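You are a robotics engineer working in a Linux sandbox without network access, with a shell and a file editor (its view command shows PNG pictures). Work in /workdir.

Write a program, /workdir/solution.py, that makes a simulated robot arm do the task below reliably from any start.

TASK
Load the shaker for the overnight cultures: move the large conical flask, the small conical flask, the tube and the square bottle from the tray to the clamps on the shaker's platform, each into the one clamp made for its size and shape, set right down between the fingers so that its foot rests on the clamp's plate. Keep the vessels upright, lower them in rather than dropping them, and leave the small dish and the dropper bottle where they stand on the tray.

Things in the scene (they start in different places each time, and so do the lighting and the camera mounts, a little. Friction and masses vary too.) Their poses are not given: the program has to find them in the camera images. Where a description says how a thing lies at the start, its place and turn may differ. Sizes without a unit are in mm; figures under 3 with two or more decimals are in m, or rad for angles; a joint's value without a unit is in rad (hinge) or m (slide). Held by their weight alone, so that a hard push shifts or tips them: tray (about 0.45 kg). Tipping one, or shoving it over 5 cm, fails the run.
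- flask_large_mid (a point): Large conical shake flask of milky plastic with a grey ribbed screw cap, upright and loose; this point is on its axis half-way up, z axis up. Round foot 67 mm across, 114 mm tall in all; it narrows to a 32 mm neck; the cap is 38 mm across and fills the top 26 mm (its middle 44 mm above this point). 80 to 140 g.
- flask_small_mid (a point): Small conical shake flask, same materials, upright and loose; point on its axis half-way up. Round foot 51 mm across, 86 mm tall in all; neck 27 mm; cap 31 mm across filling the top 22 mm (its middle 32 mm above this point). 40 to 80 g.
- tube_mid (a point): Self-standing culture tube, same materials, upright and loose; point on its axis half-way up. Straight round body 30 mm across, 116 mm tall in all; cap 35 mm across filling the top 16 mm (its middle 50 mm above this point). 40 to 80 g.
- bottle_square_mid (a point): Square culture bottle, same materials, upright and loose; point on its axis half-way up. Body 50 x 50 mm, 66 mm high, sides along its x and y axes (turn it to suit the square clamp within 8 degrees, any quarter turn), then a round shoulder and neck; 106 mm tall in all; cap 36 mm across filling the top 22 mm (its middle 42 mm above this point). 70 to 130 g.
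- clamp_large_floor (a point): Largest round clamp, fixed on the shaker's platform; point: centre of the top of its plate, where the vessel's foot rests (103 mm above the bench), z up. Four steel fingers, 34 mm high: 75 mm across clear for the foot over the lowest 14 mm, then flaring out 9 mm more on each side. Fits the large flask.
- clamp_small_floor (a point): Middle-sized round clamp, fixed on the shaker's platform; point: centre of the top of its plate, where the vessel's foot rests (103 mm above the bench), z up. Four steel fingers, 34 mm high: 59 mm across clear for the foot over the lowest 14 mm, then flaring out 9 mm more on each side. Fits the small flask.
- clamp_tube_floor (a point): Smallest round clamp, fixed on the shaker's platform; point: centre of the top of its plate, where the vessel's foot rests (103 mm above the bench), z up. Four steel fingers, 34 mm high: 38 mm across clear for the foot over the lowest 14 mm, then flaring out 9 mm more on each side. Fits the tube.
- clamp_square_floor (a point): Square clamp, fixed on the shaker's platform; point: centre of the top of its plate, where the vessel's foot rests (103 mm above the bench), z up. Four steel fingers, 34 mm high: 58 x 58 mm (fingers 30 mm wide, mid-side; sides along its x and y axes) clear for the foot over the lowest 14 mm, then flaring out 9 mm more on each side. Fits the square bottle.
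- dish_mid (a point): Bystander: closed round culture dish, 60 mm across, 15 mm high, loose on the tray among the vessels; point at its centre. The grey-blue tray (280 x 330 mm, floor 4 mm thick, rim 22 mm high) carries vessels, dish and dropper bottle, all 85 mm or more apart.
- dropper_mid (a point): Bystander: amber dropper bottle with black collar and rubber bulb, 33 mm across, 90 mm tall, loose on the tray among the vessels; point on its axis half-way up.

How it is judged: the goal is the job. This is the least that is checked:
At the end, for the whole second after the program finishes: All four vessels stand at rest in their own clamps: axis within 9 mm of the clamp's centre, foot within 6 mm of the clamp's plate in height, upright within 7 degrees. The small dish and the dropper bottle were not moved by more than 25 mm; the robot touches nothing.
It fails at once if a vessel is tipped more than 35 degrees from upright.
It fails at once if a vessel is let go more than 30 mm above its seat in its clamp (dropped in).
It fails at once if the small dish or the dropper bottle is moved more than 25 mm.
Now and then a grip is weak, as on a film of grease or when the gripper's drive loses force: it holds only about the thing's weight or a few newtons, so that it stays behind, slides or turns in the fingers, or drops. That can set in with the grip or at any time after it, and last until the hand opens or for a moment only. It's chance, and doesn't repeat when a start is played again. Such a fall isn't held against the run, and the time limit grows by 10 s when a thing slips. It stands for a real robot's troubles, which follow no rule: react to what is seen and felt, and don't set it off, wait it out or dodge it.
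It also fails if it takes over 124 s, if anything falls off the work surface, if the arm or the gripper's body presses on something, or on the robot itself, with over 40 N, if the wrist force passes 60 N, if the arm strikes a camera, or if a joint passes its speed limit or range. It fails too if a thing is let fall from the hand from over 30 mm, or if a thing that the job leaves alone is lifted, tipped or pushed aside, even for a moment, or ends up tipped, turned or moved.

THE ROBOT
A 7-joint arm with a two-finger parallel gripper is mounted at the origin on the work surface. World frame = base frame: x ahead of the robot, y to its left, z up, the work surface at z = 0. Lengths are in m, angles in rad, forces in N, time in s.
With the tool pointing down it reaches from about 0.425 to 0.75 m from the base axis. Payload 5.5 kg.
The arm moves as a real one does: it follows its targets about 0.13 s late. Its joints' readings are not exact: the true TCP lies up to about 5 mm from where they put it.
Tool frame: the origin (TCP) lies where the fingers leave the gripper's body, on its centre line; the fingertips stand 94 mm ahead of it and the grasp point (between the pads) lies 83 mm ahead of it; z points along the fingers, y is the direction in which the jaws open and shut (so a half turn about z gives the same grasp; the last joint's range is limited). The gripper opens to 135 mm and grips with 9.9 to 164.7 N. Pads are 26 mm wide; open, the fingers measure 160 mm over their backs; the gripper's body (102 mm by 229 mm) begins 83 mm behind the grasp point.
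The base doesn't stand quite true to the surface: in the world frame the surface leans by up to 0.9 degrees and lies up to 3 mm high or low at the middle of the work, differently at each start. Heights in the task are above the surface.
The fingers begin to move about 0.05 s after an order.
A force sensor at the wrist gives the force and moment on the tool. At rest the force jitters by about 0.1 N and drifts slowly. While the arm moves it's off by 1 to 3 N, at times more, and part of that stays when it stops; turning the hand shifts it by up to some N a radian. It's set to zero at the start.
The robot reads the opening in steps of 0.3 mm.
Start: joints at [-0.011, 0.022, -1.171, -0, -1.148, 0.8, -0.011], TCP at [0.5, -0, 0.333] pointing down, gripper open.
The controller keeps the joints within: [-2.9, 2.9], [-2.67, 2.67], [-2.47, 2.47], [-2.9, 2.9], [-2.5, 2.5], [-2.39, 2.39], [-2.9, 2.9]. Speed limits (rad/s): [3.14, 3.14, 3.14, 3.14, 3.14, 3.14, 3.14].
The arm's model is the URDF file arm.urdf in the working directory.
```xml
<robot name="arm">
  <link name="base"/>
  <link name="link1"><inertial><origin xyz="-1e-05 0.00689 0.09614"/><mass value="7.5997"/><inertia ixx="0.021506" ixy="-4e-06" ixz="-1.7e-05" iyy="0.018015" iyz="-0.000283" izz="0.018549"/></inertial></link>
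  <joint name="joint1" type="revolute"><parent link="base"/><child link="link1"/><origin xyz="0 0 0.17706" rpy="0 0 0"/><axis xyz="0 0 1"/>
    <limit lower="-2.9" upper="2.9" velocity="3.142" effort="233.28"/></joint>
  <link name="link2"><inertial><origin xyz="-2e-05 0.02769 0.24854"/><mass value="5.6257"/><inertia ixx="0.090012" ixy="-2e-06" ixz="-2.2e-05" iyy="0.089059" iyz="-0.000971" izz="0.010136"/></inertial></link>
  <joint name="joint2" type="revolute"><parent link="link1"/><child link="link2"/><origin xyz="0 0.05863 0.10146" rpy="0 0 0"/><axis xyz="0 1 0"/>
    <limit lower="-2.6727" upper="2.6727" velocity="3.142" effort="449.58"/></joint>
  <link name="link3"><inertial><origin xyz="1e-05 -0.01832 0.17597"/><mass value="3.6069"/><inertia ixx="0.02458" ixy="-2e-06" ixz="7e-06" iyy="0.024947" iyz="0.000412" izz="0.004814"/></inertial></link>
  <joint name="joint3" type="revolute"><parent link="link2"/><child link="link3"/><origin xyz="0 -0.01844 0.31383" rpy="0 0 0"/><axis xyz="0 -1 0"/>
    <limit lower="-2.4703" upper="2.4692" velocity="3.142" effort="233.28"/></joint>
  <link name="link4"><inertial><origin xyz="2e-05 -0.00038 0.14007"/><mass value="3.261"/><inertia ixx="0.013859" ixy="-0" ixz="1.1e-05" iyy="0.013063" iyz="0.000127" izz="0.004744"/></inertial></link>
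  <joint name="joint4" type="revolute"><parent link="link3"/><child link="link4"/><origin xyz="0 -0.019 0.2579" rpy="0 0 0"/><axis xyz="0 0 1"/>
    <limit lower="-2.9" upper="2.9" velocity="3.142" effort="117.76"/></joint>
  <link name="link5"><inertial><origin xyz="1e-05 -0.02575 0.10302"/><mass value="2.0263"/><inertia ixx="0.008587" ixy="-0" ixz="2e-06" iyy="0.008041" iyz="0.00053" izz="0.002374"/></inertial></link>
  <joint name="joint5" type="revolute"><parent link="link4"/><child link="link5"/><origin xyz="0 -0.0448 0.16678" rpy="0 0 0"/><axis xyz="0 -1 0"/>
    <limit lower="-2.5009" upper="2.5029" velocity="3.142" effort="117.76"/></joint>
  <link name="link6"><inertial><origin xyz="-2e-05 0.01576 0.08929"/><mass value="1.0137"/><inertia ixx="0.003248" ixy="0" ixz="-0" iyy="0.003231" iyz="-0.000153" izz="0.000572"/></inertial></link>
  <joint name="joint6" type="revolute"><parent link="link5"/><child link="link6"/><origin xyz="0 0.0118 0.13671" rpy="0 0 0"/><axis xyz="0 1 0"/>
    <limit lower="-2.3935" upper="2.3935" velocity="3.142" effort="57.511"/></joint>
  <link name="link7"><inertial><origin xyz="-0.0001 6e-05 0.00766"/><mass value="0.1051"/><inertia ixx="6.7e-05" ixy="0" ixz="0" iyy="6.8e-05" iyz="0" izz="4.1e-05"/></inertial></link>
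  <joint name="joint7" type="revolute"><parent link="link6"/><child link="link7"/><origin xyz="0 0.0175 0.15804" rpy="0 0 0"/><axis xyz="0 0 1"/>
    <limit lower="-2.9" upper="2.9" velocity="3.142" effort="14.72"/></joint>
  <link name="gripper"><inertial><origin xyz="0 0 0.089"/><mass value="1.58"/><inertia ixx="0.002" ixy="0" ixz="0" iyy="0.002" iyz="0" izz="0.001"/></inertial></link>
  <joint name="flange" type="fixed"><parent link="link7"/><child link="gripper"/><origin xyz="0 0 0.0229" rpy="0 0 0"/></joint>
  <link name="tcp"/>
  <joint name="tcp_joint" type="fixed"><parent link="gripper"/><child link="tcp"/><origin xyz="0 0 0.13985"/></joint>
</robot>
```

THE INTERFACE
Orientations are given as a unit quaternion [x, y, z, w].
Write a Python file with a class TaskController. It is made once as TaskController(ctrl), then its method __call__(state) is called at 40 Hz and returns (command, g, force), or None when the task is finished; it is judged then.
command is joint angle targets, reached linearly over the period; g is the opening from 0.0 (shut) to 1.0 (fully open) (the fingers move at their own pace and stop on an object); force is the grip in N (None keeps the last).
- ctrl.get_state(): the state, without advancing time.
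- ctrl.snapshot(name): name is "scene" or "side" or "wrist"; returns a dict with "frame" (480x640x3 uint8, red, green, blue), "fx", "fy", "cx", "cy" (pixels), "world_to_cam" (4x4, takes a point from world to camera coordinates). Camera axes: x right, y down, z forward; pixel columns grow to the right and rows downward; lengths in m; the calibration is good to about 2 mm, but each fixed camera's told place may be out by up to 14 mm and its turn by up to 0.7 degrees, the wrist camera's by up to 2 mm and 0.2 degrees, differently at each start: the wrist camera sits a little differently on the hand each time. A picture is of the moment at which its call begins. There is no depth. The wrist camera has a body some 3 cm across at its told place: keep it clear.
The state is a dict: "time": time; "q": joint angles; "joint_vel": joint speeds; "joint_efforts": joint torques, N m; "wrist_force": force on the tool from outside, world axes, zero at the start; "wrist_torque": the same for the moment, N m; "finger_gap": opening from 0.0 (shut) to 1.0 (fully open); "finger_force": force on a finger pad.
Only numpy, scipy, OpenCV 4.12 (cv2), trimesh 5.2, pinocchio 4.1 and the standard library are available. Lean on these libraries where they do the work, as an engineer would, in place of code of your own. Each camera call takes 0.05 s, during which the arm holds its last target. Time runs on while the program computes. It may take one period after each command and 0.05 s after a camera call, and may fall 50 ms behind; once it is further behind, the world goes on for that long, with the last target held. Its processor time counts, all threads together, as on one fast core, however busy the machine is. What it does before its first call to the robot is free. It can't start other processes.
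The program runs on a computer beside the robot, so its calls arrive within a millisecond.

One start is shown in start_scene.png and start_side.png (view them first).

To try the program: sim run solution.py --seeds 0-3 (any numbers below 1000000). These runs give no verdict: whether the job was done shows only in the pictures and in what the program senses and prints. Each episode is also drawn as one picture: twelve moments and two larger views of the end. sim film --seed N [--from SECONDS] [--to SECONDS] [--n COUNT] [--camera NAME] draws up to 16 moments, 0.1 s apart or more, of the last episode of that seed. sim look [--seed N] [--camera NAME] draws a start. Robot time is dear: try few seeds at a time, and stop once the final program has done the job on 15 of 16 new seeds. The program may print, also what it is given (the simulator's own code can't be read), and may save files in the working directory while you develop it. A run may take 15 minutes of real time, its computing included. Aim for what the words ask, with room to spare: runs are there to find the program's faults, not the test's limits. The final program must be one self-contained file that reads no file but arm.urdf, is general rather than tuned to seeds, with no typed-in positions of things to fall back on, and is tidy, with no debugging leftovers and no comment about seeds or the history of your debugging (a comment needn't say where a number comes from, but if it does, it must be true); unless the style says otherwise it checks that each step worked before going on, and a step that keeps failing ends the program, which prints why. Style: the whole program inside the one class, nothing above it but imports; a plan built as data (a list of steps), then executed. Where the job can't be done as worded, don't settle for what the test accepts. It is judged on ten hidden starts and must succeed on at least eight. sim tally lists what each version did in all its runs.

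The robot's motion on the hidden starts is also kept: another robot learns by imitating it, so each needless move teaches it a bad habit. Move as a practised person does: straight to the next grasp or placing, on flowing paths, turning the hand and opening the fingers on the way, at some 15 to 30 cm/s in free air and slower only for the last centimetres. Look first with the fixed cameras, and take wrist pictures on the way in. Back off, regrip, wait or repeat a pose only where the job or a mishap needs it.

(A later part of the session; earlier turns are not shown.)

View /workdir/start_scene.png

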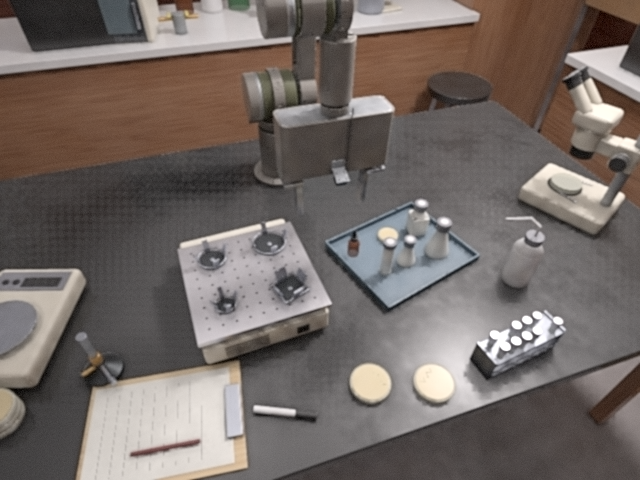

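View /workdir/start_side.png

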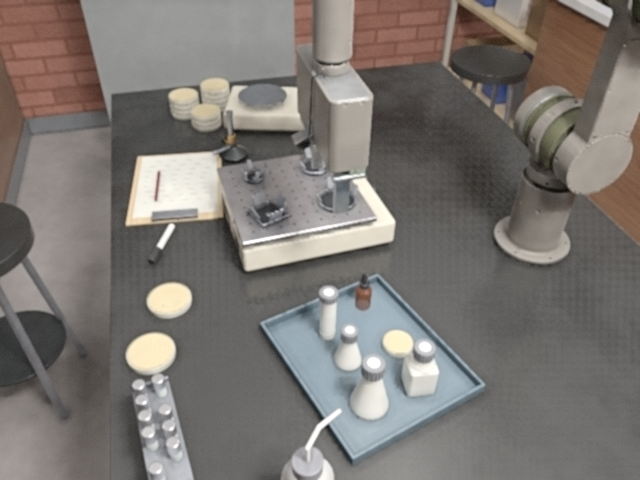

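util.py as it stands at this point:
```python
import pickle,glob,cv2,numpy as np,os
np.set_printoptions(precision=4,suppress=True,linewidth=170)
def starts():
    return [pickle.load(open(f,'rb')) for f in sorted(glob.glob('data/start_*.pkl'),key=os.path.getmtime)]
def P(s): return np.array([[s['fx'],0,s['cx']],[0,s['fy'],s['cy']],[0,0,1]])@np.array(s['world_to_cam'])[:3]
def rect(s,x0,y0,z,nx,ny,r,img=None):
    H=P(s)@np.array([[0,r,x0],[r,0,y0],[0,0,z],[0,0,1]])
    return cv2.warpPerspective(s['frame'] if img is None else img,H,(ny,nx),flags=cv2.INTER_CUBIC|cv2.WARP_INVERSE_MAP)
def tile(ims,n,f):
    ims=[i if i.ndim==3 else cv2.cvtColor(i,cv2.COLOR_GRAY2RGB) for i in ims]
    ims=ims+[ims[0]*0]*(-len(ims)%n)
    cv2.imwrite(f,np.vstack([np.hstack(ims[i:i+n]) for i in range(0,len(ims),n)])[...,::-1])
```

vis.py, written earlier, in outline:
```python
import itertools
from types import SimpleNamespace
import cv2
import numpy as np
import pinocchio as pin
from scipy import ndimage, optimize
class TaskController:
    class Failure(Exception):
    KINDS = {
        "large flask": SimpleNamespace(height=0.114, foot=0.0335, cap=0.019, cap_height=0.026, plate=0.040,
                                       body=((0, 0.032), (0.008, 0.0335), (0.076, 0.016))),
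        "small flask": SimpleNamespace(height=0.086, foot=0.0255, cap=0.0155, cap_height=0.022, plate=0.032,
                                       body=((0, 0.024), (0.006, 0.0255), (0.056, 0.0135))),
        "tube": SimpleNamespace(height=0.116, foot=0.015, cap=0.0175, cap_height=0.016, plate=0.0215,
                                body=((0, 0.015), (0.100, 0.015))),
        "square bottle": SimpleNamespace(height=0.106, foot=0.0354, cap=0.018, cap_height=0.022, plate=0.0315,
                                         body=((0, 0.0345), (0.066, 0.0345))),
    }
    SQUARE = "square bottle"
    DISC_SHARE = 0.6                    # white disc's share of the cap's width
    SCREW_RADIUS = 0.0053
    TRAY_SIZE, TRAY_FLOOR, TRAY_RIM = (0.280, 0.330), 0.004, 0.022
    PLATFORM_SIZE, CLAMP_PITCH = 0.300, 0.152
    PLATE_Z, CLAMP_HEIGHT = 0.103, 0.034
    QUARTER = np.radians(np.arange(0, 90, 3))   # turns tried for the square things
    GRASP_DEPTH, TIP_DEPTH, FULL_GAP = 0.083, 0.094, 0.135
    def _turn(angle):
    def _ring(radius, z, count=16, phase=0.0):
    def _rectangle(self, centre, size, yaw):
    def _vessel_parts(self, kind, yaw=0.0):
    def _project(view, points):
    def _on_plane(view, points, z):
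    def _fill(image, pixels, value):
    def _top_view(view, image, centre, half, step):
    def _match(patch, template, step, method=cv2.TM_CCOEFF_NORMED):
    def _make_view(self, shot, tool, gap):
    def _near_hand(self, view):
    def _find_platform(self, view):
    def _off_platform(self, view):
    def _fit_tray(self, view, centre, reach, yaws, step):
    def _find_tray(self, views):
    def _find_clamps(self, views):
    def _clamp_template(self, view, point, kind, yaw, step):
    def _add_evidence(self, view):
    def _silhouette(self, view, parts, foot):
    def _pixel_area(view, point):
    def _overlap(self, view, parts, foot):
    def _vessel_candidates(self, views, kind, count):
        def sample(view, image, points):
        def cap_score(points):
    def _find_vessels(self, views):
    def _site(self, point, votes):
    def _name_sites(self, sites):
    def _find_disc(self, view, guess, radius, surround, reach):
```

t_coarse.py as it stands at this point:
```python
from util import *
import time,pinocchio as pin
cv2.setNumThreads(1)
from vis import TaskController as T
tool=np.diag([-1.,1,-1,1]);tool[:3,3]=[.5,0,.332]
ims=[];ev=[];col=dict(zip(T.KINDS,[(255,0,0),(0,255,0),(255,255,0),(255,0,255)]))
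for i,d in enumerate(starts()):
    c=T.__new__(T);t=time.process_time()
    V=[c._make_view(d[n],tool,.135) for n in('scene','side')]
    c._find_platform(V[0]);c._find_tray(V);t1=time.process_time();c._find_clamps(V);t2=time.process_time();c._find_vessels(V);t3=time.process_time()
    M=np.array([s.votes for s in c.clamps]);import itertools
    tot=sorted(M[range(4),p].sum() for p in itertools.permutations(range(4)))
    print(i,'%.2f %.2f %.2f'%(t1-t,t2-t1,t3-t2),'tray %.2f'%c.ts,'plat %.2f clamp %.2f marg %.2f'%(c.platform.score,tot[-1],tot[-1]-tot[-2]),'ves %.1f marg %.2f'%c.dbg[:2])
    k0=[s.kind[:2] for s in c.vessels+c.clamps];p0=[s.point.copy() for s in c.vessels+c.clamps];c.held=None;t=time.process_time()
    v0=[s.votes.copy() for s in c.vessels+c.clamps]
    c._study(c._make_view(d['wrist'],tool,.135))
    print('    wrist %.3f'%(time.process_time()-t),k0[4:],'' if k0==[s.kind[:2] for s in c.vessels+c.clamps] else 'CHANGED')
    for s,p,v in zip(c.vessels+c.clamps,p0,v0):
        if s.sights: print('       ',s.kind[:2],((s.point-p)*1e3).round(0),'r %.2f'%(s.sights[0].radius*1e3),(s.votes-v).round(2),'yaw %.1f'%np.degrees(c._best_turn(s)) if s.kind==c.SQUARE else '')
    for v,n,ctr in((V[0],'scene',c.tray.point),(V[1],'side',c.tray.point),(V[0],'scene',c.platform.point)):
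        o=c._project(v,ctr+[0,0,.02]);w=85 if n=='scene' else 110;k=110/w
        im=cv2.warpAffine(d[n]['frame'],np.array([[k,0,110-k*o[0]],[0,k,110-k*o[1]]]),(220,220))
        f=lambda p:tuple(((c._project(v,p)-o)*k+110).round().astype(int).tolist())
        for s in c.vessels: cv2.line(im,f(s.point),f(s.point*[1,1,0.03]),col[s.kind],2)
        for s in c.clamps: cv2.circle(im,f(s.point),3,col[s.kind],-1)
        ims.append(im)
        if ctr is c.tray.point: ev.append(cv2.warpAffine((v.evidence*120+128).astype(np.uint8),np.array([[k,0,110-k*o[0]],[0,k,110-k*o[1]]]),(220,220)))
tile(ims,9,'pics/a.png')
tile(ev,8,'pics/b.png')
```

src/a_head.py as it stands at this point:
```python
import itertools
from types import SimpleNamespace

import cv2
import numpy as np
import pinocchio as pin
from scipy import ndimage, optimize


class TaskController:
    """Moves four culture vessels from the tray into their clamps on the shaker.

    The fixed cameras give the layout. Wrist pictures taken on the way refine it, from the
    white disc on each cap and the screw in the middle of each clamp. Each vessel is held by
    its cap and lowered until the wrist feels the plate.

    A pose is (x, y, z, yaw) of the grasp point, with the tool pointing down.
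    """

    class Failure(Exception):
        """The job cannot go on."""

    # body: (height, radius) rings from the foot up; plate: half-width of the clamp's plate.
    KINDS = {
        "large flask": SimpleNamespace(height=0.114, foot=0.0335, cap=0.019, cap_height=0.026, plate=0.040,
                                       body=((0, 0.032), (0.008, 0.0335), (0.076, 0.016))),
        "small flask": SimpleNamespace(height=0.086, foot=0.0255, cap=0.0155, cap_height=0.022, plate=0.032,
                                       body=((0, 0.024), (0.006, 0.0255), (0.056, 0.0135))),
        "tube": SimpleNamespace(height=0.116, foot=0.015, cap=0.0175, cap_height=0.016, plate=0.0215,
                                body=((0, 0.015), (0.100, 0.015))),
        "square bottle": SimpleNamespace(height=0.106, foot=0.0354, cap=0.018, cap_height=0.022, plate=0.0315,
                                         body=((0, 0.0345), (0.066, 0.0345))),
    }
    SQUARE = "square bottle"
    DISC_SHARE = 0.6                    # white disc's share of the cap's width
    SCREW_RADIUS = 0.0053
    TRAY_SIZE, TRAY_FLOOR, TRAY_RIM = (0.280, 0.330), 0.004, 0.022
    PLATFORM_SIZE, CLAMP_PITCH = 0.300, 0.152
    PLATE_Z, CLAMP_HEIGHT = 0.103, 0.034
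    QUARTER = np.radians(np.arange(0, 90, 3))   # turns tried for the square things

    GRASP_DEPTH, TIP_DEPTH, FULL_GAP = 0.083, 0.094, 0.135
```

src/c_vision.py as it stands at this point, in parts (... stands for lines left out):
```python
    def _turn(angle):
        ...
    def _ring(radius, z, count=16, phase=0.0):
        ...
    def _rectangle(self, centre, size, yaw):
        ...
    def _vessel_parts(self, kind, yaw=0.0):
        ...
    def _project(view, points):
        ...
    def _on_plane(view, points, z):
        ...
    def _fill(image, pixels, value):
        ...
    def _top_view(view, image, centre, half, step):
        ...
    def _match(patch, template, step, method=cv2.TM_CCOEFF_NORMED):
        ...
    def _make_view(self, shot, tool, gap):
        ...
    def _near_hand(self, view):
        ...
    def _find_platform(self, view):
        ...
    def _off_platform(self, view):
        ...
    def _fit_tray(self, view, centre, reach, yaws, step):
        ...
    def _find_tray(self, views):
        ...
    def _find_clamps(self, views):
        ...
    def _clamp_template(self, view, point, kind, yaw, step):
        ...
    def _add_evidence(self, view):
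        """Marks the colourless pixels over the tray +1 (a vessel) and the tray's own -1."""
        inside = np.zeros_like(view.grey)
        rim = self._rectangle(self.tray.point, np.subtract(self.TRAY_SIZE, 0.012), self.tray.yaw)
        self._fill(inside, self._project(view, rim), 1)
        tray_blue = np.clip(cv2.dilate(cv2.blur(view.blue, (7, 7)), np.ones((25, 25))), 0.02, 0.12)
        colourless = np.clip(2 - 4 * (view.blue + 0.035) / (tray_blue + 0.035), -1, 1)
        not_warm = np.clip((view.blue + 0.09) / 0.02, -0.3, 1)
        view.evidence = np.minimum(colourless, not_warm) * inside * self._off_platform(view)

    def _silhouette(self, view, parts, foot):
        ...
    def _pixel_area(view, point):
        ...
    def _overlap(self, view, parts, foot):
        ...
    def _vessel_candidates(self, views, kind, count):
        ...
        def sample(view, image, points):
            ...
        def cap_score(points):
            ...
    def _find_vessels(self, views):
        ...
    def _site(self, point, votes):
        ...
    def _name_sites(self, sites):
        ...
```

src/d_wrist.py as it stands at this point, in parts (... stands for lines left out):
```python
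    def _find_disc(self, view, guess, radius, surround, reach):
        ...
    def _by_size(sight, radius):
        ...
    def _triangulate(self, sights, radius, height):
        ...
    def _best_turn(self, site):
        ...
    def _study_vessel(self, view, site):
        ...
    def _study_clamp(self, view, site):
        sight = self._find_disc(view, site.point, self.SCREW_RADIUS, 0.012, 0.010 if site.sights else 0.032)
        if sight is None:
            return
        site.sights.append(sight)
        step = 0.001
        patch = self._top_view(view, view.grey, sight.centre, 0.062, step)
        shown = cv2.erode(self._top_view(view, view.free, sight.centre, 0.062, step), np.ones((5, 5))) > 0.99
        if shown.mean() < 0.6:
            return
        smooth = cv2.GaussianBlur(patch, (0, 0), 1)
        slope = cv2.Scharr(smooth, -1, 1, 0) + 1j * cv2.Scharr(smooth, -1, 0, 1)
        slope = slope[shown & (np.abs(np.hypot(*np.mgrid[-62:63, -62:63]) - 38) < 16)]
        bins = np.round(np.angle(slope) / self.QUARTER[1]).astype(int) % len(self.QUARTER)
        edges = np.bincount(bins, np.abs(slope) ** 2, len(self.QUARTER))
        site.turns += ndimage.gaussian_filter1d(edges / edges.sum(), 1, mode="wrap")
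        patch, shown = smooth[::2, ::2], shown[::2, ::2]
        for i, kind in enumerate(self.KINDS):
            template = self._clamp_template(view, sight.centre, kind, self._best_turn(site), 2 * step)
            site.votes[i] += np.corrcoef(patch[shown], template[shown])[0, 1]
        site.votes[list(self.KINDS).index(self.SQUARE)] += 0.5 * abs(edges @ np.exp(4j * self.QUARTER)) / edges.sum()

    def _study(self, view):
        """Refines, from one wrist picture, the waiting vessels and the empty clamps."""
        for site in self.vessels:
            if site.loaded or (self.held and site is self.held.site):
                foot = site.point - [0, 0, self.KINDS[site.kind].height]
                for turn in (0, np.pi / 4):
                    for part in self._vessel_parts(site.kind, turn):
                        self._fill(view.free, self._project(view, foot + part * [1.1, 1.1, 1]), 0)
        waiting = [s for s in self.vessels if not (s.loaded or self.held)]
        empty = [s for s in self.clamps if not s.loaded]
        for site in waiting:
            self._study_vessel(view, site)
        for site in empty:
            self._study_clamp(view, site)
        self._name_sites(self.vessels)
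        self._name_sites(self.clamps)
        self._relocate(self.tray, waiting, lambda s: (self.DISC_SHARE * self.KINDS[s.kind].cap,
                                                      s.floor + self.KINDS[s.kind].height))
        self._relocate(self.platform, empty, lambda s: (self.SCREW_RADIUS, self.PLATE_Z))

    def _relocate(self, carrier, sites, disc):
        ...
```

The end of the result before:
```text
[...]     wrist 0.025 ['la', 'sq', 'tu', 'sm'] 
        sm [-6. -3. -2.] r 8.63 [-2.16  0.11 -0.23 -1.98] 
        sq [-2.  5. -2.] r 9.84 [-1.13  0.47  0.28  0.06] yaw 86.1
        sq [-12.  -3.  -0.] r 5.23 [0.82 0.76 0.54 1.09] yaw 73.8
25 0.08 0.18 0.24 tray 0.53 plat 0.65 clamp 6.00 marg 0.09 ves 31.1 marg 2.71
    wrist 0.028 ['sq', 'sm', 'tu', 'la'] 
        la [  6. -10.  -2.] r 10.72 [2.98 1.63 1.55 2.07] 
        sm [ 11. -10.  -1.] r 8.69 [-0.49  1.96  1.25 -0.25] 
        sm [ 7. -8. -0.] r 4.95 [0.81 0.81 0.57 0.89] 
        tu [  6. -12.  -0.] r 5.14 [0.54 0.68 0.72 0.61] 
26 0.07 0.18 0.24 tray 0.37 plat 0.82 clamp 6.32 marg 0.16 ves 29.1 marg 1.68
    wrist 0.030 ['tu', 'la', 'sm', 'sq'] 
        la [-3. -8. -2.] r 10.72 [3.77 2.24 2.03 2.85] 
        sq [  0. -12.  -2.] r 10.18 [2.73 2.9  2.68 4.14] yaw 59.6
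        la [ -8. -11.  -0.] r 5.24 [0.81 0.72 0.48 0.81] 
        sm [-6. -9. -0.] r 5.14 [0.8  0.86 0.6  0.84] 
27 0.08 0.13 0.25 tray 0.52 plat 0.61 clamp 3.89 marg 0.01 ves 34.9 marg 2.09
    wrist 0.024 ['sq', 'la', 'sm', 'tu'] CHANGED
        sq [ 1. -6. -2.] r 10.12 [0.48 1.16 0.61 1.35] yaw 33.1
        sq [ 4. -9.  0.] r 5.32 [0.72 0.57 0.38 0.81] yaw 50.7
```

```bash
cd /workdir; sed -i 's/DISC_SHARE = 0.6  /DISC_SHARE = 0.56 /; s/SCREW_RADIUS = 0.0053/SCREW_RADIUS = 0.0051/' src/a_head.py; cat src/a_head.py src/c_vision.py src/d_wrist.py > vis.py
cat > t2.py <<'E'
from util import *
from vis import TaskController as T
tool=np.diag([-1.,1,-1,1]);tool[:3,3]=[.5,0,.332]
A=[];B=[]
for i,d in enumerate(starts()):
    c=T.__new__(T);V=[c._make_view(d[n],tool,.135) for n in('scene','side')]
    c._find_platform(V[0]);c._find_tray(V);c._find_clamps(V);c._find_vessels(V);c.held=None
    w=c._make_view(d['wrist'],tool,.135);c._study(w)
    for s in c.clamps:
        if s.sights:
            im=c._top_view(w,d['wrist']['frame'],s.point,.062,.00062);r=c.KINDS[s.kind].plate
            p=c._ring(r*2**.5,0,4,c._best_turn(s)+np.pi/4) if s.kind==c.SQUARE else c._ring(r,0,40)
            cv2.polylines(im,[(p[:,:2]/.00062+100).round().astype(int)],True,(255,0,0));cv2.putText(im,f'{i} {s.kind[:2]}',(2,14),0,.5,(255,0,0));A.append(im)
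    for s in c.vessels:
        if s.sights and i in(2,4,14,15,18,24,25,26):
            im=d['wrist']['frame'].copy();foot=s.point-[0,0,c.KINDS[s.kind].height];e=cv2.cvtColor((w.evidence*120+128).astype(np.uint8),8)
            for part in c._vessel_parts(s.kind,c._best_turn(s)):
                for j in(im,e):cv2.polylines(j,[cv2.convexHull(c._project(w,part+foot).round().astype(np.int32))],True,(255,0,0))
            o=c._project(w,(foot+s.point)/2)
            B+=[cv2.resize(cv2.getRectSubPix(j,(150,150),tuple(o)),(225,225)) for j in(im,e)]
            print(i,s.kind,np.percentile(cv2.getRectSubPix(w.blue,(14,14),tuple(c._project(w,foot+[0,0,.01]))),[10,50,90]),np.percentile(cv2.getRectSubPix(w.blue,(100,100),tuple(o)),85))
tile(A,8,'pics/a.png');tile(B,8,'pics/b.png')
E
python3 t2.py
```

View /workdir/pics/a.png

View /workdir/pics/b.png

```text
2 small flask [-0.0002  0.0215  0.0648] 0.11520953
2 square bottle [-0.0231 -0.0174 -0.0137] 0.104502216
4 large flask [-0.0056 -0.0013  0.0016] 0.10471
4 tube [-0.0013  0.0123  0.0355] 0.111880414
14 small flask [0.     0.0324 0.06  ] 0.113611646
15 small flask [-0.0021  0.0032  0.0078] 0.097318515
18 tube [0.0031 0.0064 0.0123] 0.12780966
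18 square bottle [-0.0059  0.0015  0.0051] 0.13304985
24 small flask [-0.0066  0.0001  0.053 ] 0.09468669
24 square bottle [-0.0113 -0.0046  0.0044] 0.06780171
25 large flask [-0.0165 -0.0102 -0.0055] 0.1143495
25 small flask [-0.0098 -0.0061 -0.0026] 0.11491803
26 large flask [-0.0301 -0.0223 -0.0191] 0.11451552
26 square bottle [-0.0223 -0.0195 -0.0163] 0.10581266
```

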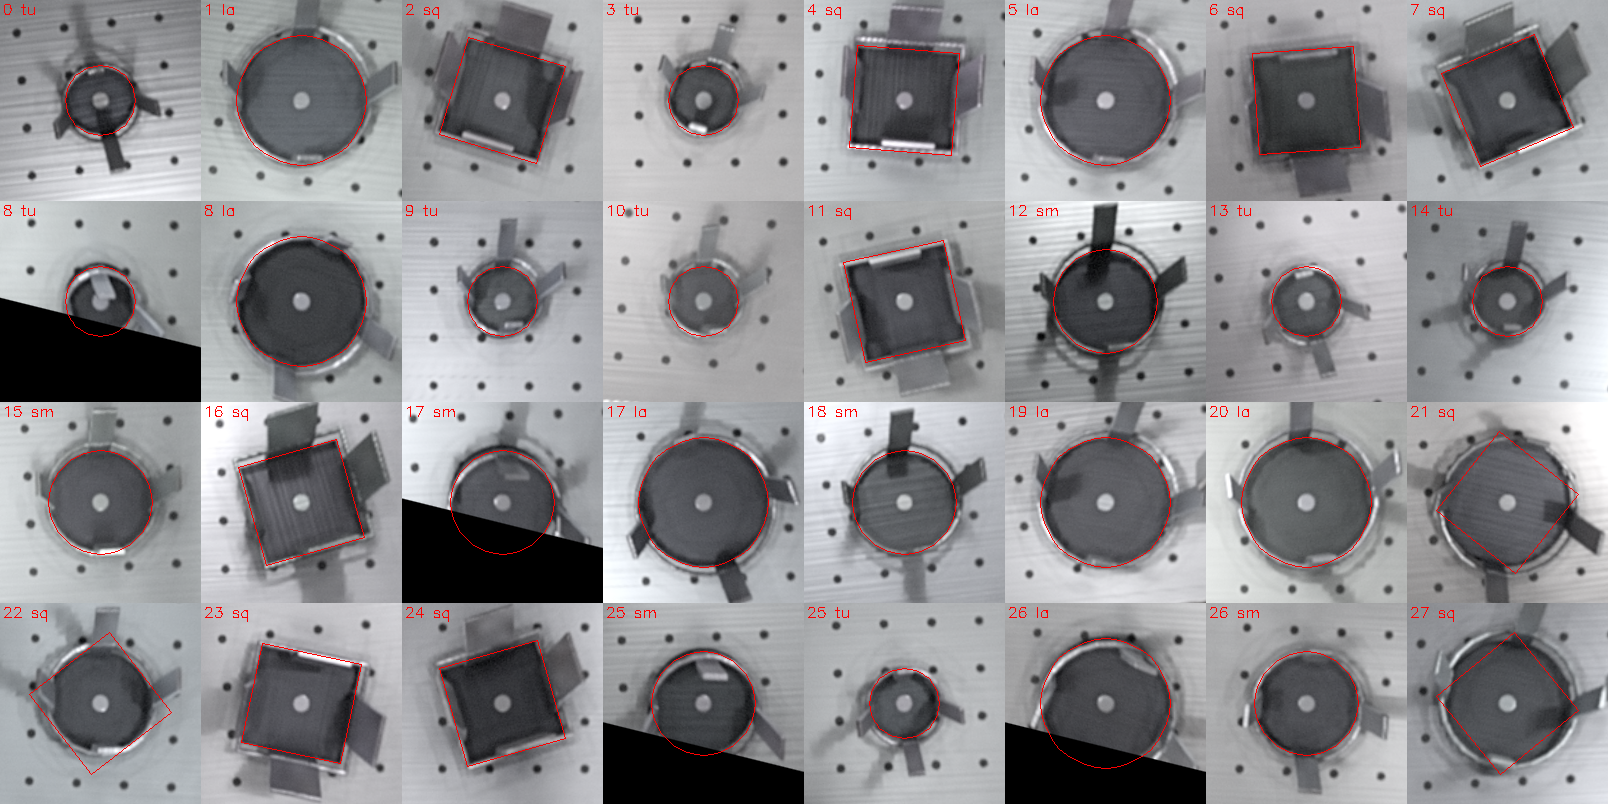

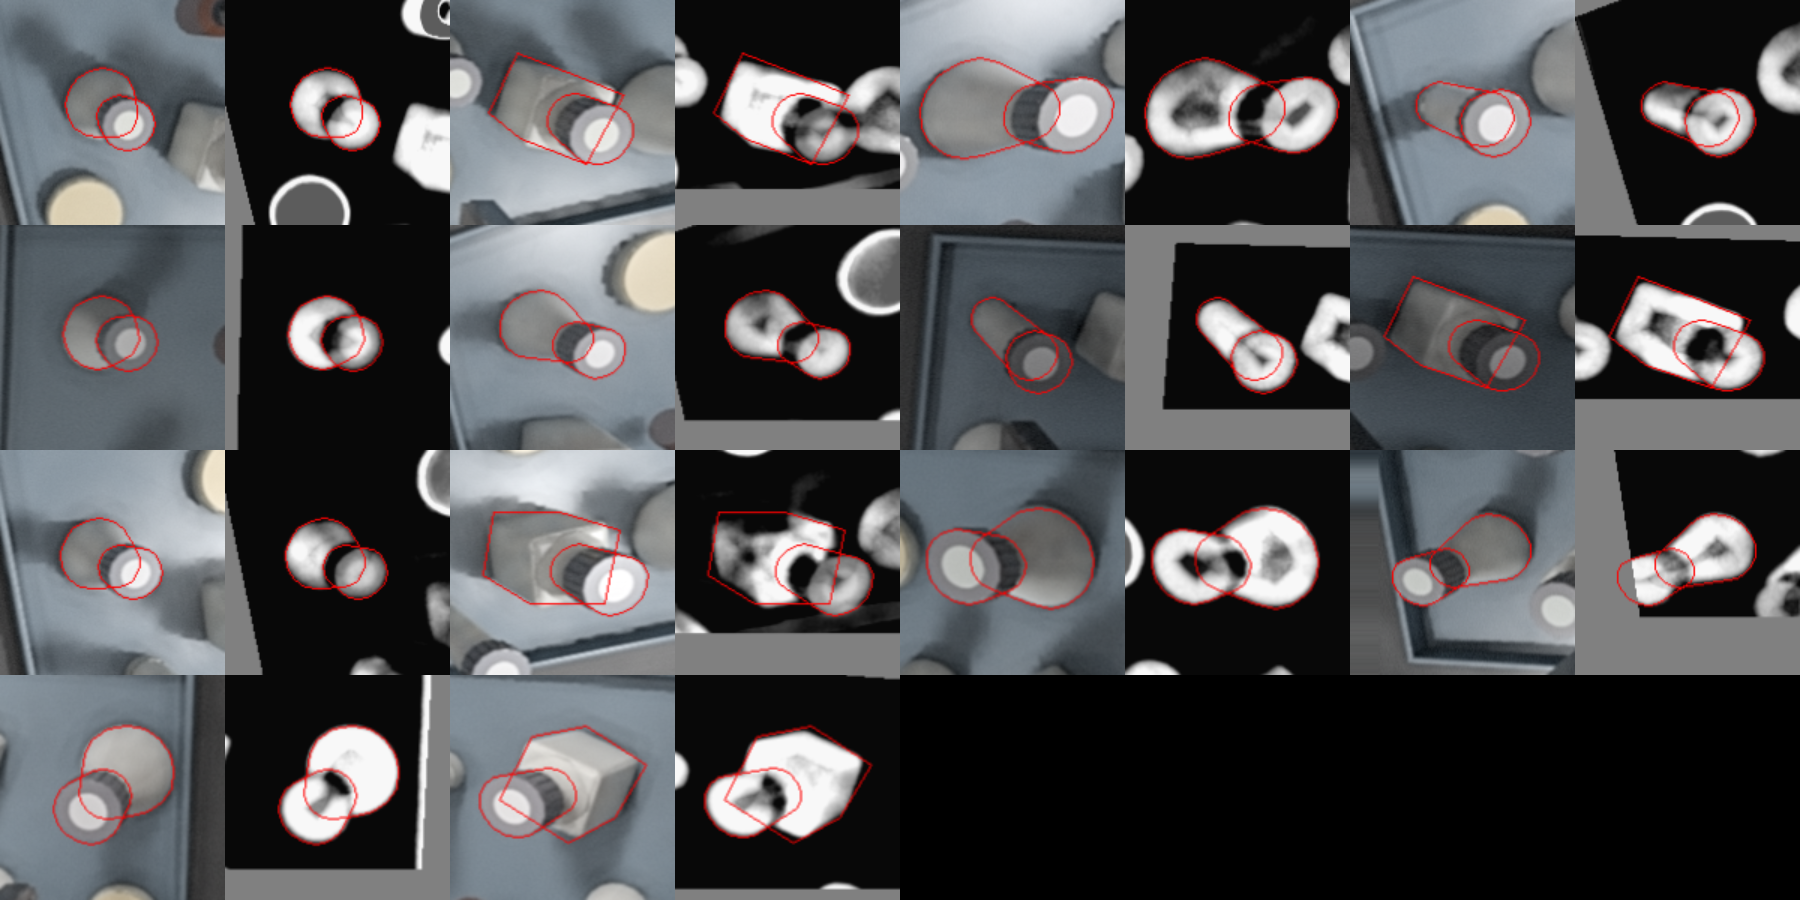

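```bash
cd /workdir; python3 - <<'E'
s=open('src/c_vision.py').read()
s=s.replace("        tray_blue = np.clip(cv2.dilate(cv2.blur(view.blue, (7, 7)), np.ones((25, 25))), 0.02, 0.12)",
"        span = np.ones((81, 81) if self._near_hand(view) else (29, 29), np.uint8)\n        tray_blue = np.clip(cv2.dilate(cv2.blur(view.blue, (7, 7)), span), 0.02, 0.12)")
s=s.replace("(view.blue + 0.035) / (tray_blue + 0.035)","(view.blue + 0.025) / (tray_blue + 0.025)")
open('src/c_vision.py','w').write(s)
s=open('src/d_wrist.py').read()
a=s.index("        step = 0.001\n");b=s.index("    def _study(self")
s=s[:a]+'''        step, n = 0.001, 56
        patch = np.log(self._top_view(view, view.grey, sight.centre, n * step, step) + 10)
        shown = cv2.erode(self._top_view(view, view.free, sight.centre, n * step, step), np.ones((7, 7))) > 0.99
        if shown.mean() < 0.55:
            return
        along_y, along_x = np.gradient(cv2.GaussianBlur(patch, (0, 0), 1))
        slope = (along_x + 1j * along_y) * shown

        rim = slope[np.abs(np.hypot(*np.mgrid[-n:n + 1, -n:n + 1]) * step - 0.038) < 0.016]
        bins = np.round(np.angle(rim) / self.QUARTER[1]).astype(int) % len(self.QUARTER)
        edges = np.bincount(bins, np.abs(rim) ** 2, len(self.QUARTER))
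        site.turns += ndimage.gaussian_filter1d(edges / edges.sum(), 1, mode="wrap")

        for i, (kind, k) in enumerate(self.KINDS.items()):
            normals, sideways = np.exp(2j * np.pi * np.arange(48) / 48), 0
            if kind == self.SQUARE:
                normals = np.repeat(np.exp(1j * self._best_turn(site)) * 1j ** np.arange(4), 12)
                sideways = np.tile(np.linspace(-0.9j, 0.9j, 12), 4) * k.plate
            outline = np.round(normals * (k.plate + sideways + np.arange(-3, 3)[:, None] * step) / step)
            rise = slope[n + outline.imag.astype(int), n + outline.real.astype(int)] / normals
            site.votes[i] += np.clip((rise.real - 3 * np.abs(rise.imag)).max(0) / 0.08, 0, 1).mean()

'''+s[b:]
open('src/d_wrist.py','w').write(s)
E
cat src/a_head.py src/c_vision.py src/d_wrist.py > vis.py; OMP_NUM_THREADS=1 python3 t_coarse.py | awk '/^[0-9]/{printf "\n%s m%s v%s",$1,$12,$16;next} /wrist/{printf " %s %s",$2,$7;next} {s=$0; sub(/\[[^]]*\] r/,"",s); gsub(/ +/," ",s); printf " |%s",s}'
```

```bash
cd /workdir; cat >> src/a_head.py <<'E'
    JAW_ROOM = 0.012                    # between each open pad and the cap
    GRIP_FORCE = 35.0
    PERIOD, SHOT_TIME = 0.025, 0.05
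    SPEED, ACCELERATION, TURN_RATE = 0.28, 0.9, 1.3
    ENTRY_HEIGHT, ENTRY_SPEED = 0.042, 0.07     # where, and how fast, the foot comes to the clamp
    TRIES = 4
E
cat > src/b_plan.py <<'E'

    def __init__(self, ctrl):
        cv2.setNumThreads(1)
        self.ctrl = ctrl
        self.model = pin.buildModelFromUrdf("arm.urdf")
        self.data = self.model.createData()
        self.tcp = self.model.getFrameId("tcp")
        self.state = ctrl.get_state()
        self.home = np.array(self.state["q"])
        self.q, self.pose, self.gap = self.home, self._measured_pose(), self.FULL_GAP
        self.held = None
        self.program = self._run()

    def __call__(self, state):
        self.state = state
        return next(self.program, None)

    # ------------------------------------------------------------------ plan

    def _make_plan(self):
        """Steps as (action, vessel). Far clamps come first, so nothing is carried over a loaded one."""
        clamps = sorted(self.clamps, key=lambda clamp: -np.linalg.norm(clamp.point - self.tray.point))
        actions = (self._reach, self._grip, self._carry, self._seat, self._release)
        return [(action, clamp.kind) for clamp in clamps for action in actions] + [(self._withdraw, None)]

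    def _run(self):
        """Executes the plan. A step that fails returns why, and the step to take it up again from."""
        try:
            self._survey()
            plan, index, setbacks = self._make_plan(), 0, []
            while index < len(plan):
                action, kind = plan[index]
                trouble = yield from action(kind)
                if trouble is None:
                    index += 1
                    continue
                why, resume = trouble
                setbacks.append(kind)
                if setbacks.count(kind) > self.TRIES:
                    raise self.Failure(f"the {kind} keeps failing: {why}")
                print(f"{self.state['time']:.1f} s, {kind}: {why}; trying again")
                index = plan.index((resume, kind))
            print("All four vessels stand in their clamps.")
        except self.Failure as failure:
            print(f"Stopped: {failure}")

    def _survey(self):
        views = [self._picture("scene"), self._picture("side")]
        self._find_platform(views[0])
        self._find_tray(views)
        self._find_clamps(views)
        self._find_vessels(views)
        self._look()

    def _sites(self, kind):
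        """The vessel of this kind and its clamp."""
        return [site for site in self.vessels + self.clamps if site.kind == kind]

    # ------------------------------------------------------------------ steps

    def _reach(self, kind):
        """Brings the open fingers down around the cap."""
        k = self.KINDS[kind]
        self.gap = 2 * (k.cap + self.JAW_ROOM)

        def grasp():
            return self._sites(kind)[0].point - [0, 0, max(k.cap_height / 2, 0.010)]

        yaw = self._roomy_yaw(grasp())
        arrived = yield from self._travel(lambda: np.append(grasp(), yaw), 0.0)
        if not arrived:
            return "it is not where it first seemed to be", self._reach

    def _grip(self, kind):
        """Closes on the cap, and checks its width."""
        vessel, k = self._sites(kind)[0], self.KINDS[kind]
        yield from self._hold(0.4, lambda: np.linalg.norm(self._measured_pose()[:3] - self.pose[:3]) < 0.004)
        self.gap = 0.0
        yield from self._hold(1.5, self._fingers_stopped(2 * k.cap + self.JAW_ROOM))
        if abs(self._measured_gap() - 2 * k.cap) > 0.004:
            return "the fingers did not close on the cap", self._reach
        pose = self._measured_pose()
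        offset = (vessel.point - pose[:3]) @ self._turn(pose[3]) * [1, 0, 1]
        self.held = SimpleNamespace(site=vessel, offset=offset, turn=self._best_turn(vessel) - pose[3],
                                    disc=None, first=offset, missed=0)

    def _seat_pose(self, kind, yaw):
        """The pose that stands the held vessel on its clamp's plate, turned about as yaw."""
        clamp = self._sites(kind)[1]
        if kind == self.SQUARE:
            yaw += (self._best_turn(clamp) - self.held.turn - yaw + np.pi / 4) % (np.pi / 2) - np.pi / 4
        return np.append(clamp.point + [0, 0, self.KINDS[kind].height] - self._turn(yaw) @ self.held.offset, yaw)

    def _carry(self, kind):
        """Lifts the vessel and brings it over its clamp."""
        clamp = self._sites(kind)[1]
        yaw = self._seat_pose(kind, (self.pose[3] + np.arctan2(clamp.point[1], clamp.point[0])) / 2)[3]
        arrived = yield from self._travel(lambda: self._seat_pose(kind, yaw) + [0, 0, self.ENTRY_HEIGHT, 0],
                                          self.ENTRY_SPEED)
        if not arrived:
            return "its clamp is not where it first seemed to be", self._carry

    def _seat(self, kind):
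        """Lowers the vessel, giving way to the clamp's fingers, until the plate bears it."""
        seat = self._seat_pose(kind, self.pose[3])
        unloaded, speed = np.array(self.state["wrist_force"]), self.ENTRY_SPEED
        while True:
            force = self.state["wrist_force"] - unloaded
            height = self._measured_pose()[2] - seat[2]
            if force[2] > (2.5 if height < 0.005 else 8.0) or height < -0.008:
                break
            if np.linalg.norm(force) < 1.0:
                unloaded += 0.1 * force
            push = np.linalg.norm(force[:2])
            give = force[:2] * min(0.006 * (push - 1.0), 0.02) / push if push > 1.0 else np.zeros(2)
            speed = np.clip(5 * (self.pose[2] - seat[2]), 0.012, 0.012 if force[2] > 2.5 else speed)
            yield self._command(self.pose + np.array([*give, -speed, 0]) * self.PERIOD)
        self.pose[2] = self._measured_pose()[2]
        if abs(height) > 0.006:
            raise self.Failure("not seated")

    def _release(self, kind):
        """Opens the fingers, and checks that the cap stands over the clamp."""
        vessel, clamp = self._sites(kind)
        k = self.KINDS[kind]
        self.gap = 2 * (k.cap + self.JAW_ROOM)
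        yield from self._hold(1.0, lambda: self._measured_gap() > self.gap - self.JAW_ROOM)
        self.held = None
        vessel.loaded = clamp.loaded = True
        vessel.point = clamp.point + [0, 0, k.height]
        sight = self._find_disc(self._picture("wrist"), vessel.point, self.DISC_SHARE * k.cap, 0.95 * k.cap, 0.02)
        print('   check', sight and (1e3 * (self._by_size(sight, self.DISC_SHARE * k.cap) - vessel.point)).round(1))  #DBG

    def _withdraw(self, _):
        """Lifts the hand clear of the last vessel."""
        goal = self.pose + [0, 0, 0.07, 0]
        yield from self._follow(np.linspace(self.pose, goal, 30))
E
cat > src/b_move.py <<'E'

    # ------------------------------------------------------------------ arm and fingers

    def _tool(self, q):
        pin.framesForwardKinematics(self.model, self.data, np.asarray(q))
        return self.data.oMf[self.tcp].homogeneous

    def _pose_of(self, tool):
        return np.append(tool[:3, 3] + self.GRASP_DEPTH * tool[:3, 2], np.arctan2(-tool[0, 1], tool[1, 1]))

    def _measured_pose(self):
        return self._pose_of(self._tool(self.state["q"]))

    def _measured_gap(self):
        return self.state["finger_gap"] * self.FULL_GAP

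    def _command(self, pose):
        """The command for a pose, with the joints as near to their start as it allows."""
        rotation = self._turn(pose[3]) @ np.diag([-1.0, 1.0, -1.0])
        position, q = pose[:3] + [0, 0, self.GRASP_DEPTH], self.q
        for pull in (0.2, 0.0, 0.0):
            tool = self._tool(q)
            error = np.concatenate([position - tool[:3, 3], pin.log3(rotation @ tool[:3, :3].T)])
            jacobian = pin.computeFrameJacobian(self.model, self.data, q, self.tcp, pin.LOCAL_WORLD_ALIGNED)
            drift = pull * (self.home - q)
            q = q + drift + jacobian.T @ np.linalg.solve(jacobian @ jacobian.T + 1e-5 * np.eye(6),
                                                         error - jacobian @ drift)
        if np.linalg.norm(error[:3]) > 0.005 or np.any(np.abs(q) > self.model.upperPositionLimit - 0.05):
            raise self.Failure(f"{pose[:3].round(3)} is out of reach")
        self.q, self.pose = q, np.array(pose)
        return q, self.gap / self.FULL_GAP, self.GRIP_FORCE

    def _hold(self, timeout, done):
        """Keeps the pose until done() or the timeout."""
        end = self.state["time"] + timeout
        while not done() and self.state["time"] < end:
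            yield self._command(self.pose)

    def _fingers_stopped(self, below):
        """A test, to be made once a period, that the closing fingers have come to rest."""
        gaps = []

        def stopped():
            gaps.append(self._measured_gap())
            return len(gaps) > 3 and gaps[-1] < below and gaps[-4] - gaps[-1] < 0.0005

        return stopped

    # ------------------------------------------------------------------ paths

    def _obstacles(self, ends):
        """Upright cylinders (x, y, radius, top) for the clamps and vessels, save those at the ends."""
        cylinders = [(*c.point[:2], self.KINDS[c.kind].plate + 0.015, c.point[2] + self.CLAMP_HEIGHT)
                     for c in self.clamps]
        for vessel in self.vessels:
            if not (self.held and vessel is self.held.site):
                k, (x, y, top) = self.KINDS[vessel.kind], vessel.point
                levels = np.linspace(0, k.body[-1][0], 4)
                radii = np.interp(levels[:-1] + 0.008, *zip(*k.body))
                cylinders += [(x, y, r, top - k.height + z) for r, z in zip(radii, levels[1:])] + [(x, y, k.cap, top)]
        cylinders = np.array(cylinders)
        at_end = np.linalg.norm(cylinders[:, None, :2] - np.array(ends)[:, :2], axis=2).min(1) < 0.02
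        return cylinders[~at_end], cylinders[at_end]

    def _hand_boxes(self):
        """The hand and its load as rounded boxes: (half x, half y, rounding, bottom over the grasp point)."""
        gap = self._measured_gap() if self.held else self.gap
        boxes = [(0.051, 0.115, 0, self.GRASP_DEPTH), (0.115, 0.03, 0, self.GRASP_DEPTH),
                 (0.013, gap / 2 + 0.013, 0, self.GRASP_DEPTH - self.TIP_DEPTH)]
        if self.held:
            k = self.KINDS[self.held.site.kind]
            boxes.append((0, 0, k.foot, self.held.offset[2] - k.height))
        return boxes

    def _clearance(self, poses, cylinders):
        """Least gap, for each pose, between the hand with its load and the cylinders."""
        x, y, z, yaw = np.moveaxis(poses, -1, 0)[..., None]
        local = (cylinders[:, 0] - x + 1j * (cylinders[:, 1] - y)) * np.exp(-1j * yaw)
        across, along, least = np.abs(local.real), np.abs(local.imag), np.inf
        for half_x, half_y, rounding, bottom in self._hand_boxes():
            beside = np.sqrt(np.maximum(across - half_x, 0) ** 2 + np.maximum(along - half_y, 0) ** 2)
            least = np.minimum(least, np.maximum(beside - rounding - cylinders[:, 2], z + bottom - cylinders[:, 3]))
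        return least.min(-1, initial=np.inf)

    def _roomy_yaw(self, point):
        """A yaw for a grasp that needs little turning and keeps the hand clear of the neighbours."""
        outward = np.arctan2(point[1], point[0])
        handy = outward + np.clip(self.pose[3] - outward, -0.3, 0.3)
        turns = np.radians(np.arange(-90, 91, 5))
        poses = np.array([[*point, handy + turn] for turn in turns])
        room = np.minimum(self._clearance(poses, self._obstacles([point])[0]), 0.022)
        return poses[np.argmax(room - 0.008 * np.abs(turns)), 3]

    @staticmethod
    def _arch(start, goal, top, rise, drop, bends):
        """Straight up by rise, a bend, level at top, a bend, and straight down by drop."""
        t = np.linspace(0, 1, 14)
        line, low, high = t[:-1:3], min(start[2] + rise, top), min(goal[2] + drop, top)
        share = np.concatenate([0 * line, bends[0] * t ** 2, bends[0] + (1 - sum(bends)) * line[1:],
                                1 - bends[1] * (1 - t) ** 2, 1 + 0 * line])
        path = start + share[:, None] * (goal - start)
        path[:, 2] = np.concatenate([start[2] + (low - start[2]) * line, top + (low - top) * (1 - t) ** 2,
                                     top + 0 * line[1:], top + (high - top) * t ** 2,
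                                     goal[2] + (high - goal[2]) * line[::-1]])
        return path

    def _speed_limits(self, path):
        """Length of each stretch of a path, and the speed that its bend and turn allow."""
        steps = np.diff(path, axis=-2)
        lengths = np.linalg.norm(steps[..., :3], axis=-1) + 1e-9
        bend = np.linalg.norm(np.gradient(steps[..., :3] / lengths[..., None], axis=-2), axis=-1) / lengths
        limits = np.minimum(np.sqrt(self.ACCELERATION / (bend + 1e-6)),
                            self.TURN_RATE * lengths / (np.abs(steps[..., 3]) + 1e-12))
        return lengths, np.clip(limits, 0.01, self.SPEED)

    def _route(self, goal):
        """The quickest arch to the goal that clears everything."""
        start, hang = self.pose, self._hand_boxes()[-1][3]
        others, own = self._obstacles([start, goal])
        floor = self.PLATE_Z + 0.015 - hang     # over the platform and the bystanders
        lowest = max(start[2], goal[2] + 0.025, floor)
        paths = np.array([self._arch(start, goal, lowest + extra, rise, 0.006 if self.held else 0.03, bends)
                          for extra in (0, 0.015, 0.03, 0.055, 0.08, 0.11)
                          for rise in (0.025, 0.06, 0.09, 0.12)
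                          for bends in itertools.product((0.12, 0.28, 0.48, 0.7), repeat=2) if sum(bends) < 1])
        away = np.minimum(*(np.linalg.norm(paths[..., :2] - end[:2], axis=-1) for end in (start, goal)))
        wanted = np.minimum(0.02, self._clearance(np.array([start, goal]), others).min() - 0.002 + 0.3 * away)
        short = np.maximum.reduce([wanted - self._clearance(paths, others),
                                   np.where(away > 0.006, 0.012 - self._clearance(paths, own), 0),
                                   np.where(away > 0.015, floor - paths[..., 2], 0)])
        lengths, limits = self._speed_limits(paths)
        return paths[np.argmin((lengths / limits).sum(1) + 300 * short.max(1))]

    def _schedule(self, path, end_speed):
        """The path as a smooth function of time, and its duration."""
        along = np.append(0, np.cumsum(self._speed_limits(path)[0]))
        even = np.linspace(0, along[-1], 150)
        path = interpolate.PchipInterpolator(along, path)(even)
        lengths, limits = self._speed_limits(path)
        limits = np.minimum(np.append(0, limits), 0.07 + 4 * (along[-1] - even))
        limits[-1] = end_speed
        speeds = np.sqrt((limits ** 2 + 2 * self.ACCELERATION * np.abs(even - even[:, None])).min(1))
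        times = np.append(0, np.cumsum(2 * lengths / (speeds[1:] + speeds[:-1])))
        return interpolate.PchipInterpolator(times, path), times[-1]

    def _follow(self, path):
        curve, duration = self._schedule(path, 0.0)
        for clock in np.arange(self.PERIOD, duration + self.PERIOD, self.PERIOD):
            yield self._command(curve(min(clock, duration)))

    def _travel(self, goal, end_speed):
        """Moves to goal(), which wrist pictures refine on the way; False if it had to break off."""
        aim = goal()
        curve, duration = self._schedule(self._route(aim), end_speed)
        clock, next_look = 0.0, 0.15
        wanted, eased, shift = np.zeros((3, 4))
        while clock < duration:
            looking = next_look <= clock < duration - 0.25
            clock += self.PERIOD
            eased = eased + 0.3 * (wanted - eased)
            shift = shift + 0.3 * (eased - shift)
            # The target stands still during a picture, so it is sent ahead by half that time.
            yield self._command(curve(min(clock + looking * self.SHOT_TIME / 2, duration)) + shift)
            if looking:
                self._look()
                clock += self.SHOT_TIME
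                next_look, wanted = clock + 0.2, goal() - aim
                if np.linalg.norm(wanted[:2]) > 0.05:
                    return False
        yield self._command(aim + wanted)
        return True
E
cat >> src/d_wrist.py <<'E'

    def _watch_load(self, view):
        """Follows the held vessel's cap in the hand."""
        held, pose = self.held, self._pose_of(view.tool)
        cap, turn = self.KINDS[held.site.kind].cap, self._turn(pose[3])
        sight = self._find_disc(view, pose[:3] + turn @ held.offset, self.DISC_SHARE * cap, 0.9 * cap, 0.015)
        held.missed = 0 if sight else held.missed + 1
        if sight:
            first = held.disc is None
            held.disc = held.disc or sight.radius
            held.offset = (self._by_size(sight, held.disc) - pose[:3]) @ turn
            if first:
                held.first = held.offset
        held.site.point = pose[:3] + turn @ held.offset

    def _picture(self, camera):
        state = self.ctrl.get_state()
        return self._make_view(self.ctrl.snapshot(camera), self._tool(state["q"]), state["finger_gap"] * self.FULL_GAP)

    def _look(self):
        view = self._picture("wrist")
        if self.held:
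            self._watch_load(view)
        self._study(view)
E
sed -i 's/from scipy import ndimage/from scipy import interpolate, ndimage/' src/a_head.py
cat > src/z_dbg.py <<'E'


import pickle
Base = TaskController
class Spy:
    def __init__(s, c): s.c = c; s.shots = []
    def get_state(s): return s.c.get_state()
    def snapshot(s, n):
        st = s.c.get_state(); r = s.c.snapshot(n); s.shots.append((n, st, r)); return r
class TaskController(Base):
    def __init__(s, c):
        s.log = []; s.ev = []; s.looks = []
        super().__init__(Spy(c))
    def _look(s):
        super()._look()
        h = s.held
        s.looks.append((s.state['time'], len(s.ctrl.shots) - 1, h and (h.site.kind, h.offset.copy(), h.missed),
                        [(x.kind, x.point.copy(), len(x.sights), s._best_turn(x), x.votes.copy()) for x in s.vessels + s.clamps]))
    def __call__(s, st):
        try:
            r = super().__call__(st)
        except Exception:
            import traceback; print(traceback.format_exc()); r = None
        g = s.program.gi_yieldfrom
        s.log.append((st, s.pose.copy(), s._measured_pose(), g and g.__name__, g and g.gi_frame and g.gi_frame.f_locals.get('kind')))
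        if r is None:
            for n in ('scene', 'side', 'wrist'): s.ctrl.snapshot(n)
            f = 'data/run_%d.pkl' % int(abs(np.sum(s.ctrl.shots[0][2]['world_to_cam'])) * 1e6); print(f)
            pickle.dump(dict(log=s.log, shots=s.ctrl.shots, looks=s.looks), open(f, 'wb'))
        return r
E
cat > build.sh <<'E'
cat src/a_head.py src/b_plan.py src/b_move.py src/c_vision.py src/d_wrist.py > vis.py
grep -v '#DBG' vis.py > solution.py; cat vis.py src/z_dbg.py > dev.py
E
sh build.sh; time sim run dev.py --seeds 0
```

```text

0 m0.07 v1.74 0.023  | la 10.62 [6.19 4.15 4.29 5.03]  | tu 4.98 [0.07 0.14 0.66 0.17] 
1 m0.14 v2.57 0.013  | la 5.10 [0.85 0.04 0.01 0.09] 
2 m0.01 v2.52 0.025  | sm 8.63 [-0.17 1.8 1.29 0.14]  | sq 9.96 [3.54 3.29 3.39 4.57] yaw 70.3 | sq 4.97 [0.31 0.34 0.07 0.78] yaw 18.1
3 m0.08 v2.51 0.021  | la 10.86 [5.57 3.64 3.68 3.82]  | sm 8.88 [-0.01 1.88 1.1 0.42]  | tu 5.26 [0.07 0.25 0.72 0.14] 
4 m0.08 v3.04 0.019  | la 10.64 [4.66 3.13 3.29 3.36]  | tu 9.76 [-0.4 1.15 1.85 -0.27]  | sq 5.11 [0.31 0.32 0.09 0.68] yaw 4.8
5 m0.12 v2.61 0.021  | sm 8.88 [-0.35 2.42 1.35 -0.75]  | tu 9.85 [-0.29 1.63 2.07 -0.36]  | la 5.31 [0.77 0.06 0.01 0.05] 
6 m0.13 v1.55 0.023  | la 10.83 [3.75 2.45 2.2 2.91]  | sm 8.93 [-0.31 2.44 1.32 0.18]  | sq 5.14 [0.26 0.26 0.02 0.73] yaw 84.6
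7 m0.11 v2.76 0.012  | sq 5.18 [0.29 0.41 0.01 0.85] yaw 66.0
8 m0.14 v1.10 0.021  | sm 8.81 [0.23 2.55 1.68 0.72]  | tu 5.29 [0.04 0.09 0.56 0.06]  | la 5.38 [0.94 0.1 0.01 0.12] 
9 m0.13 v2.41 0.022  | sm 8.72 [0.04 1.98 1.32 0.45]  | tu 5.10 [0.05 0.21 0.75 0.12] 
10 m0.04 v2.04 0.011  | tu 5.20 [0.03 0.2 0.65 0.16] 
11 m0.15 v0.93 0.024  | sq 10.20 [3.5 3.57 3.43 4.73] yaw 11.8 | sq 5.25 [0.23 0.34 0.08 0.86] yaw 76.6
12 m0.08 v2.32 0.011  | sm 5.09 [0.57 0.69 0.06 0.49] 
13 m0.07 v2.63 0.017  | sq 9.91 [3.53 3.53 3.36 4.55] yaw 18.7 | tu 5.22 [0.08 0.15 0.75 0.07] 
14 m0.08 v2.10 0.014  | sm 8.64 [-0.27 1.66 0.96 0.09]  | tu 5.18 [0.08 0.21 0.66 0.15] 
15 m0.03 v3.04 0.014  | sm 8.64 [-0.16 2.27 1.39 -0.26]  | sm 5.13 [0.27 0.85 0.02 0.23] 
16 m0.13 v1.86 0.010  | sq 5.00 [0.29 0.32 0.01 0.82] yaw 72.4
17 m0.26 v1.42 0.030  | sq 10.07 [3.49 3.43 3.17 4.82] yaw 80.4 | sm 5.07 [0.3 0.43 0.01 0.27]  | la 5.15 [0.9 0.01 0.01 0.04] 
18 m0.16 v0.86 0.019  | tu 9.79 [-0.26 1.46 1.99 -0.07]  | sq 10.21 [3.28 3.57 3.35 4.58] yaw 70.8 | sm 4.84 [0.34 0.75 0.02 0.49] 
19 m0.13 v2.27 0.019  | sm 8.87 [0.59 3.26 2.05 0.36]  | la 5.25 [0.84 0.05 0.01 0.13] 
20 m0.10 v2.34 0.015  | sm 8.76 [0.04 2.24 1.53 0.24]  | la 5.29 [0.78 0.05 0. 0.06] 
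21 m0.07 v0.77 0.016  | sm 8.79 [1.47 3.21 2.64 1.28]  | la 5.06 [0.87 0.02 0.01 0.06] 
22 m0.03 v3.47 0.009  | sm 5.24 [0.38 0.85 0.02 0.43] 
23 m0.18 v1.69 0.020  | sm 8.87 [0.42 2.9 1.95 0.78]  | sq 5.11 [0.25 0.36 0.02 0.8 ] yaw 12.0
24 m0.09 v3.01 0.022  | sm 8.64 [-0.48 1.49 1.06 -0.21]  | sq 9.84 [3.25 3.25 3.39 4.49] yaw 23.4 | sq 5.23 [0.28 0.51 0.07 0.89] yaw 71.9
25 m0.09 v2.77 0.024  | la 10.76 [5.01 3.31 3.39 3.99]  | sm 8.70 [0.61 3.03 2.11 0.86]  | sm 4.96 [0.21 0.68 0.02 0.32]  | tu 5.15 [0.08 0.18 0.79 0.18] 
26 m0.16 v1.69 0.025  | la 10.72 [4.66 2.99 2.85 3.72]  | sq 10.19 [3.97 3.88 3.82 5.42] yaw 56.4 | la 5.26 [0.46 0.25 0.02 0.2 ]  | sm 5.13 [0.3 0.89 0.02 0.44] 
27 m0.01 v2.23 0.022  | sq 10.13 [1.76 2.28 1.8 2.61] yaw 33.6 | la 5.34 [0.81 0.06 0.01 0.05]
```

```text
seed 0: ran (5.9 s, 0.23 s of it while the program computed)
  peaks (forces smoothed over 0.04 s; joint_speed as a share of its limit): {'wrist_N': 55.15, 'joint_speed': 0.2}
  printed:
    Stopped: not seated
    data/run_1980498.pkl
seed 0 drawn, picture: /workdir/pics/film_29_0.png
1 run

real	0m13.942s
user	0m0.036s
sys	0m0.007s
```

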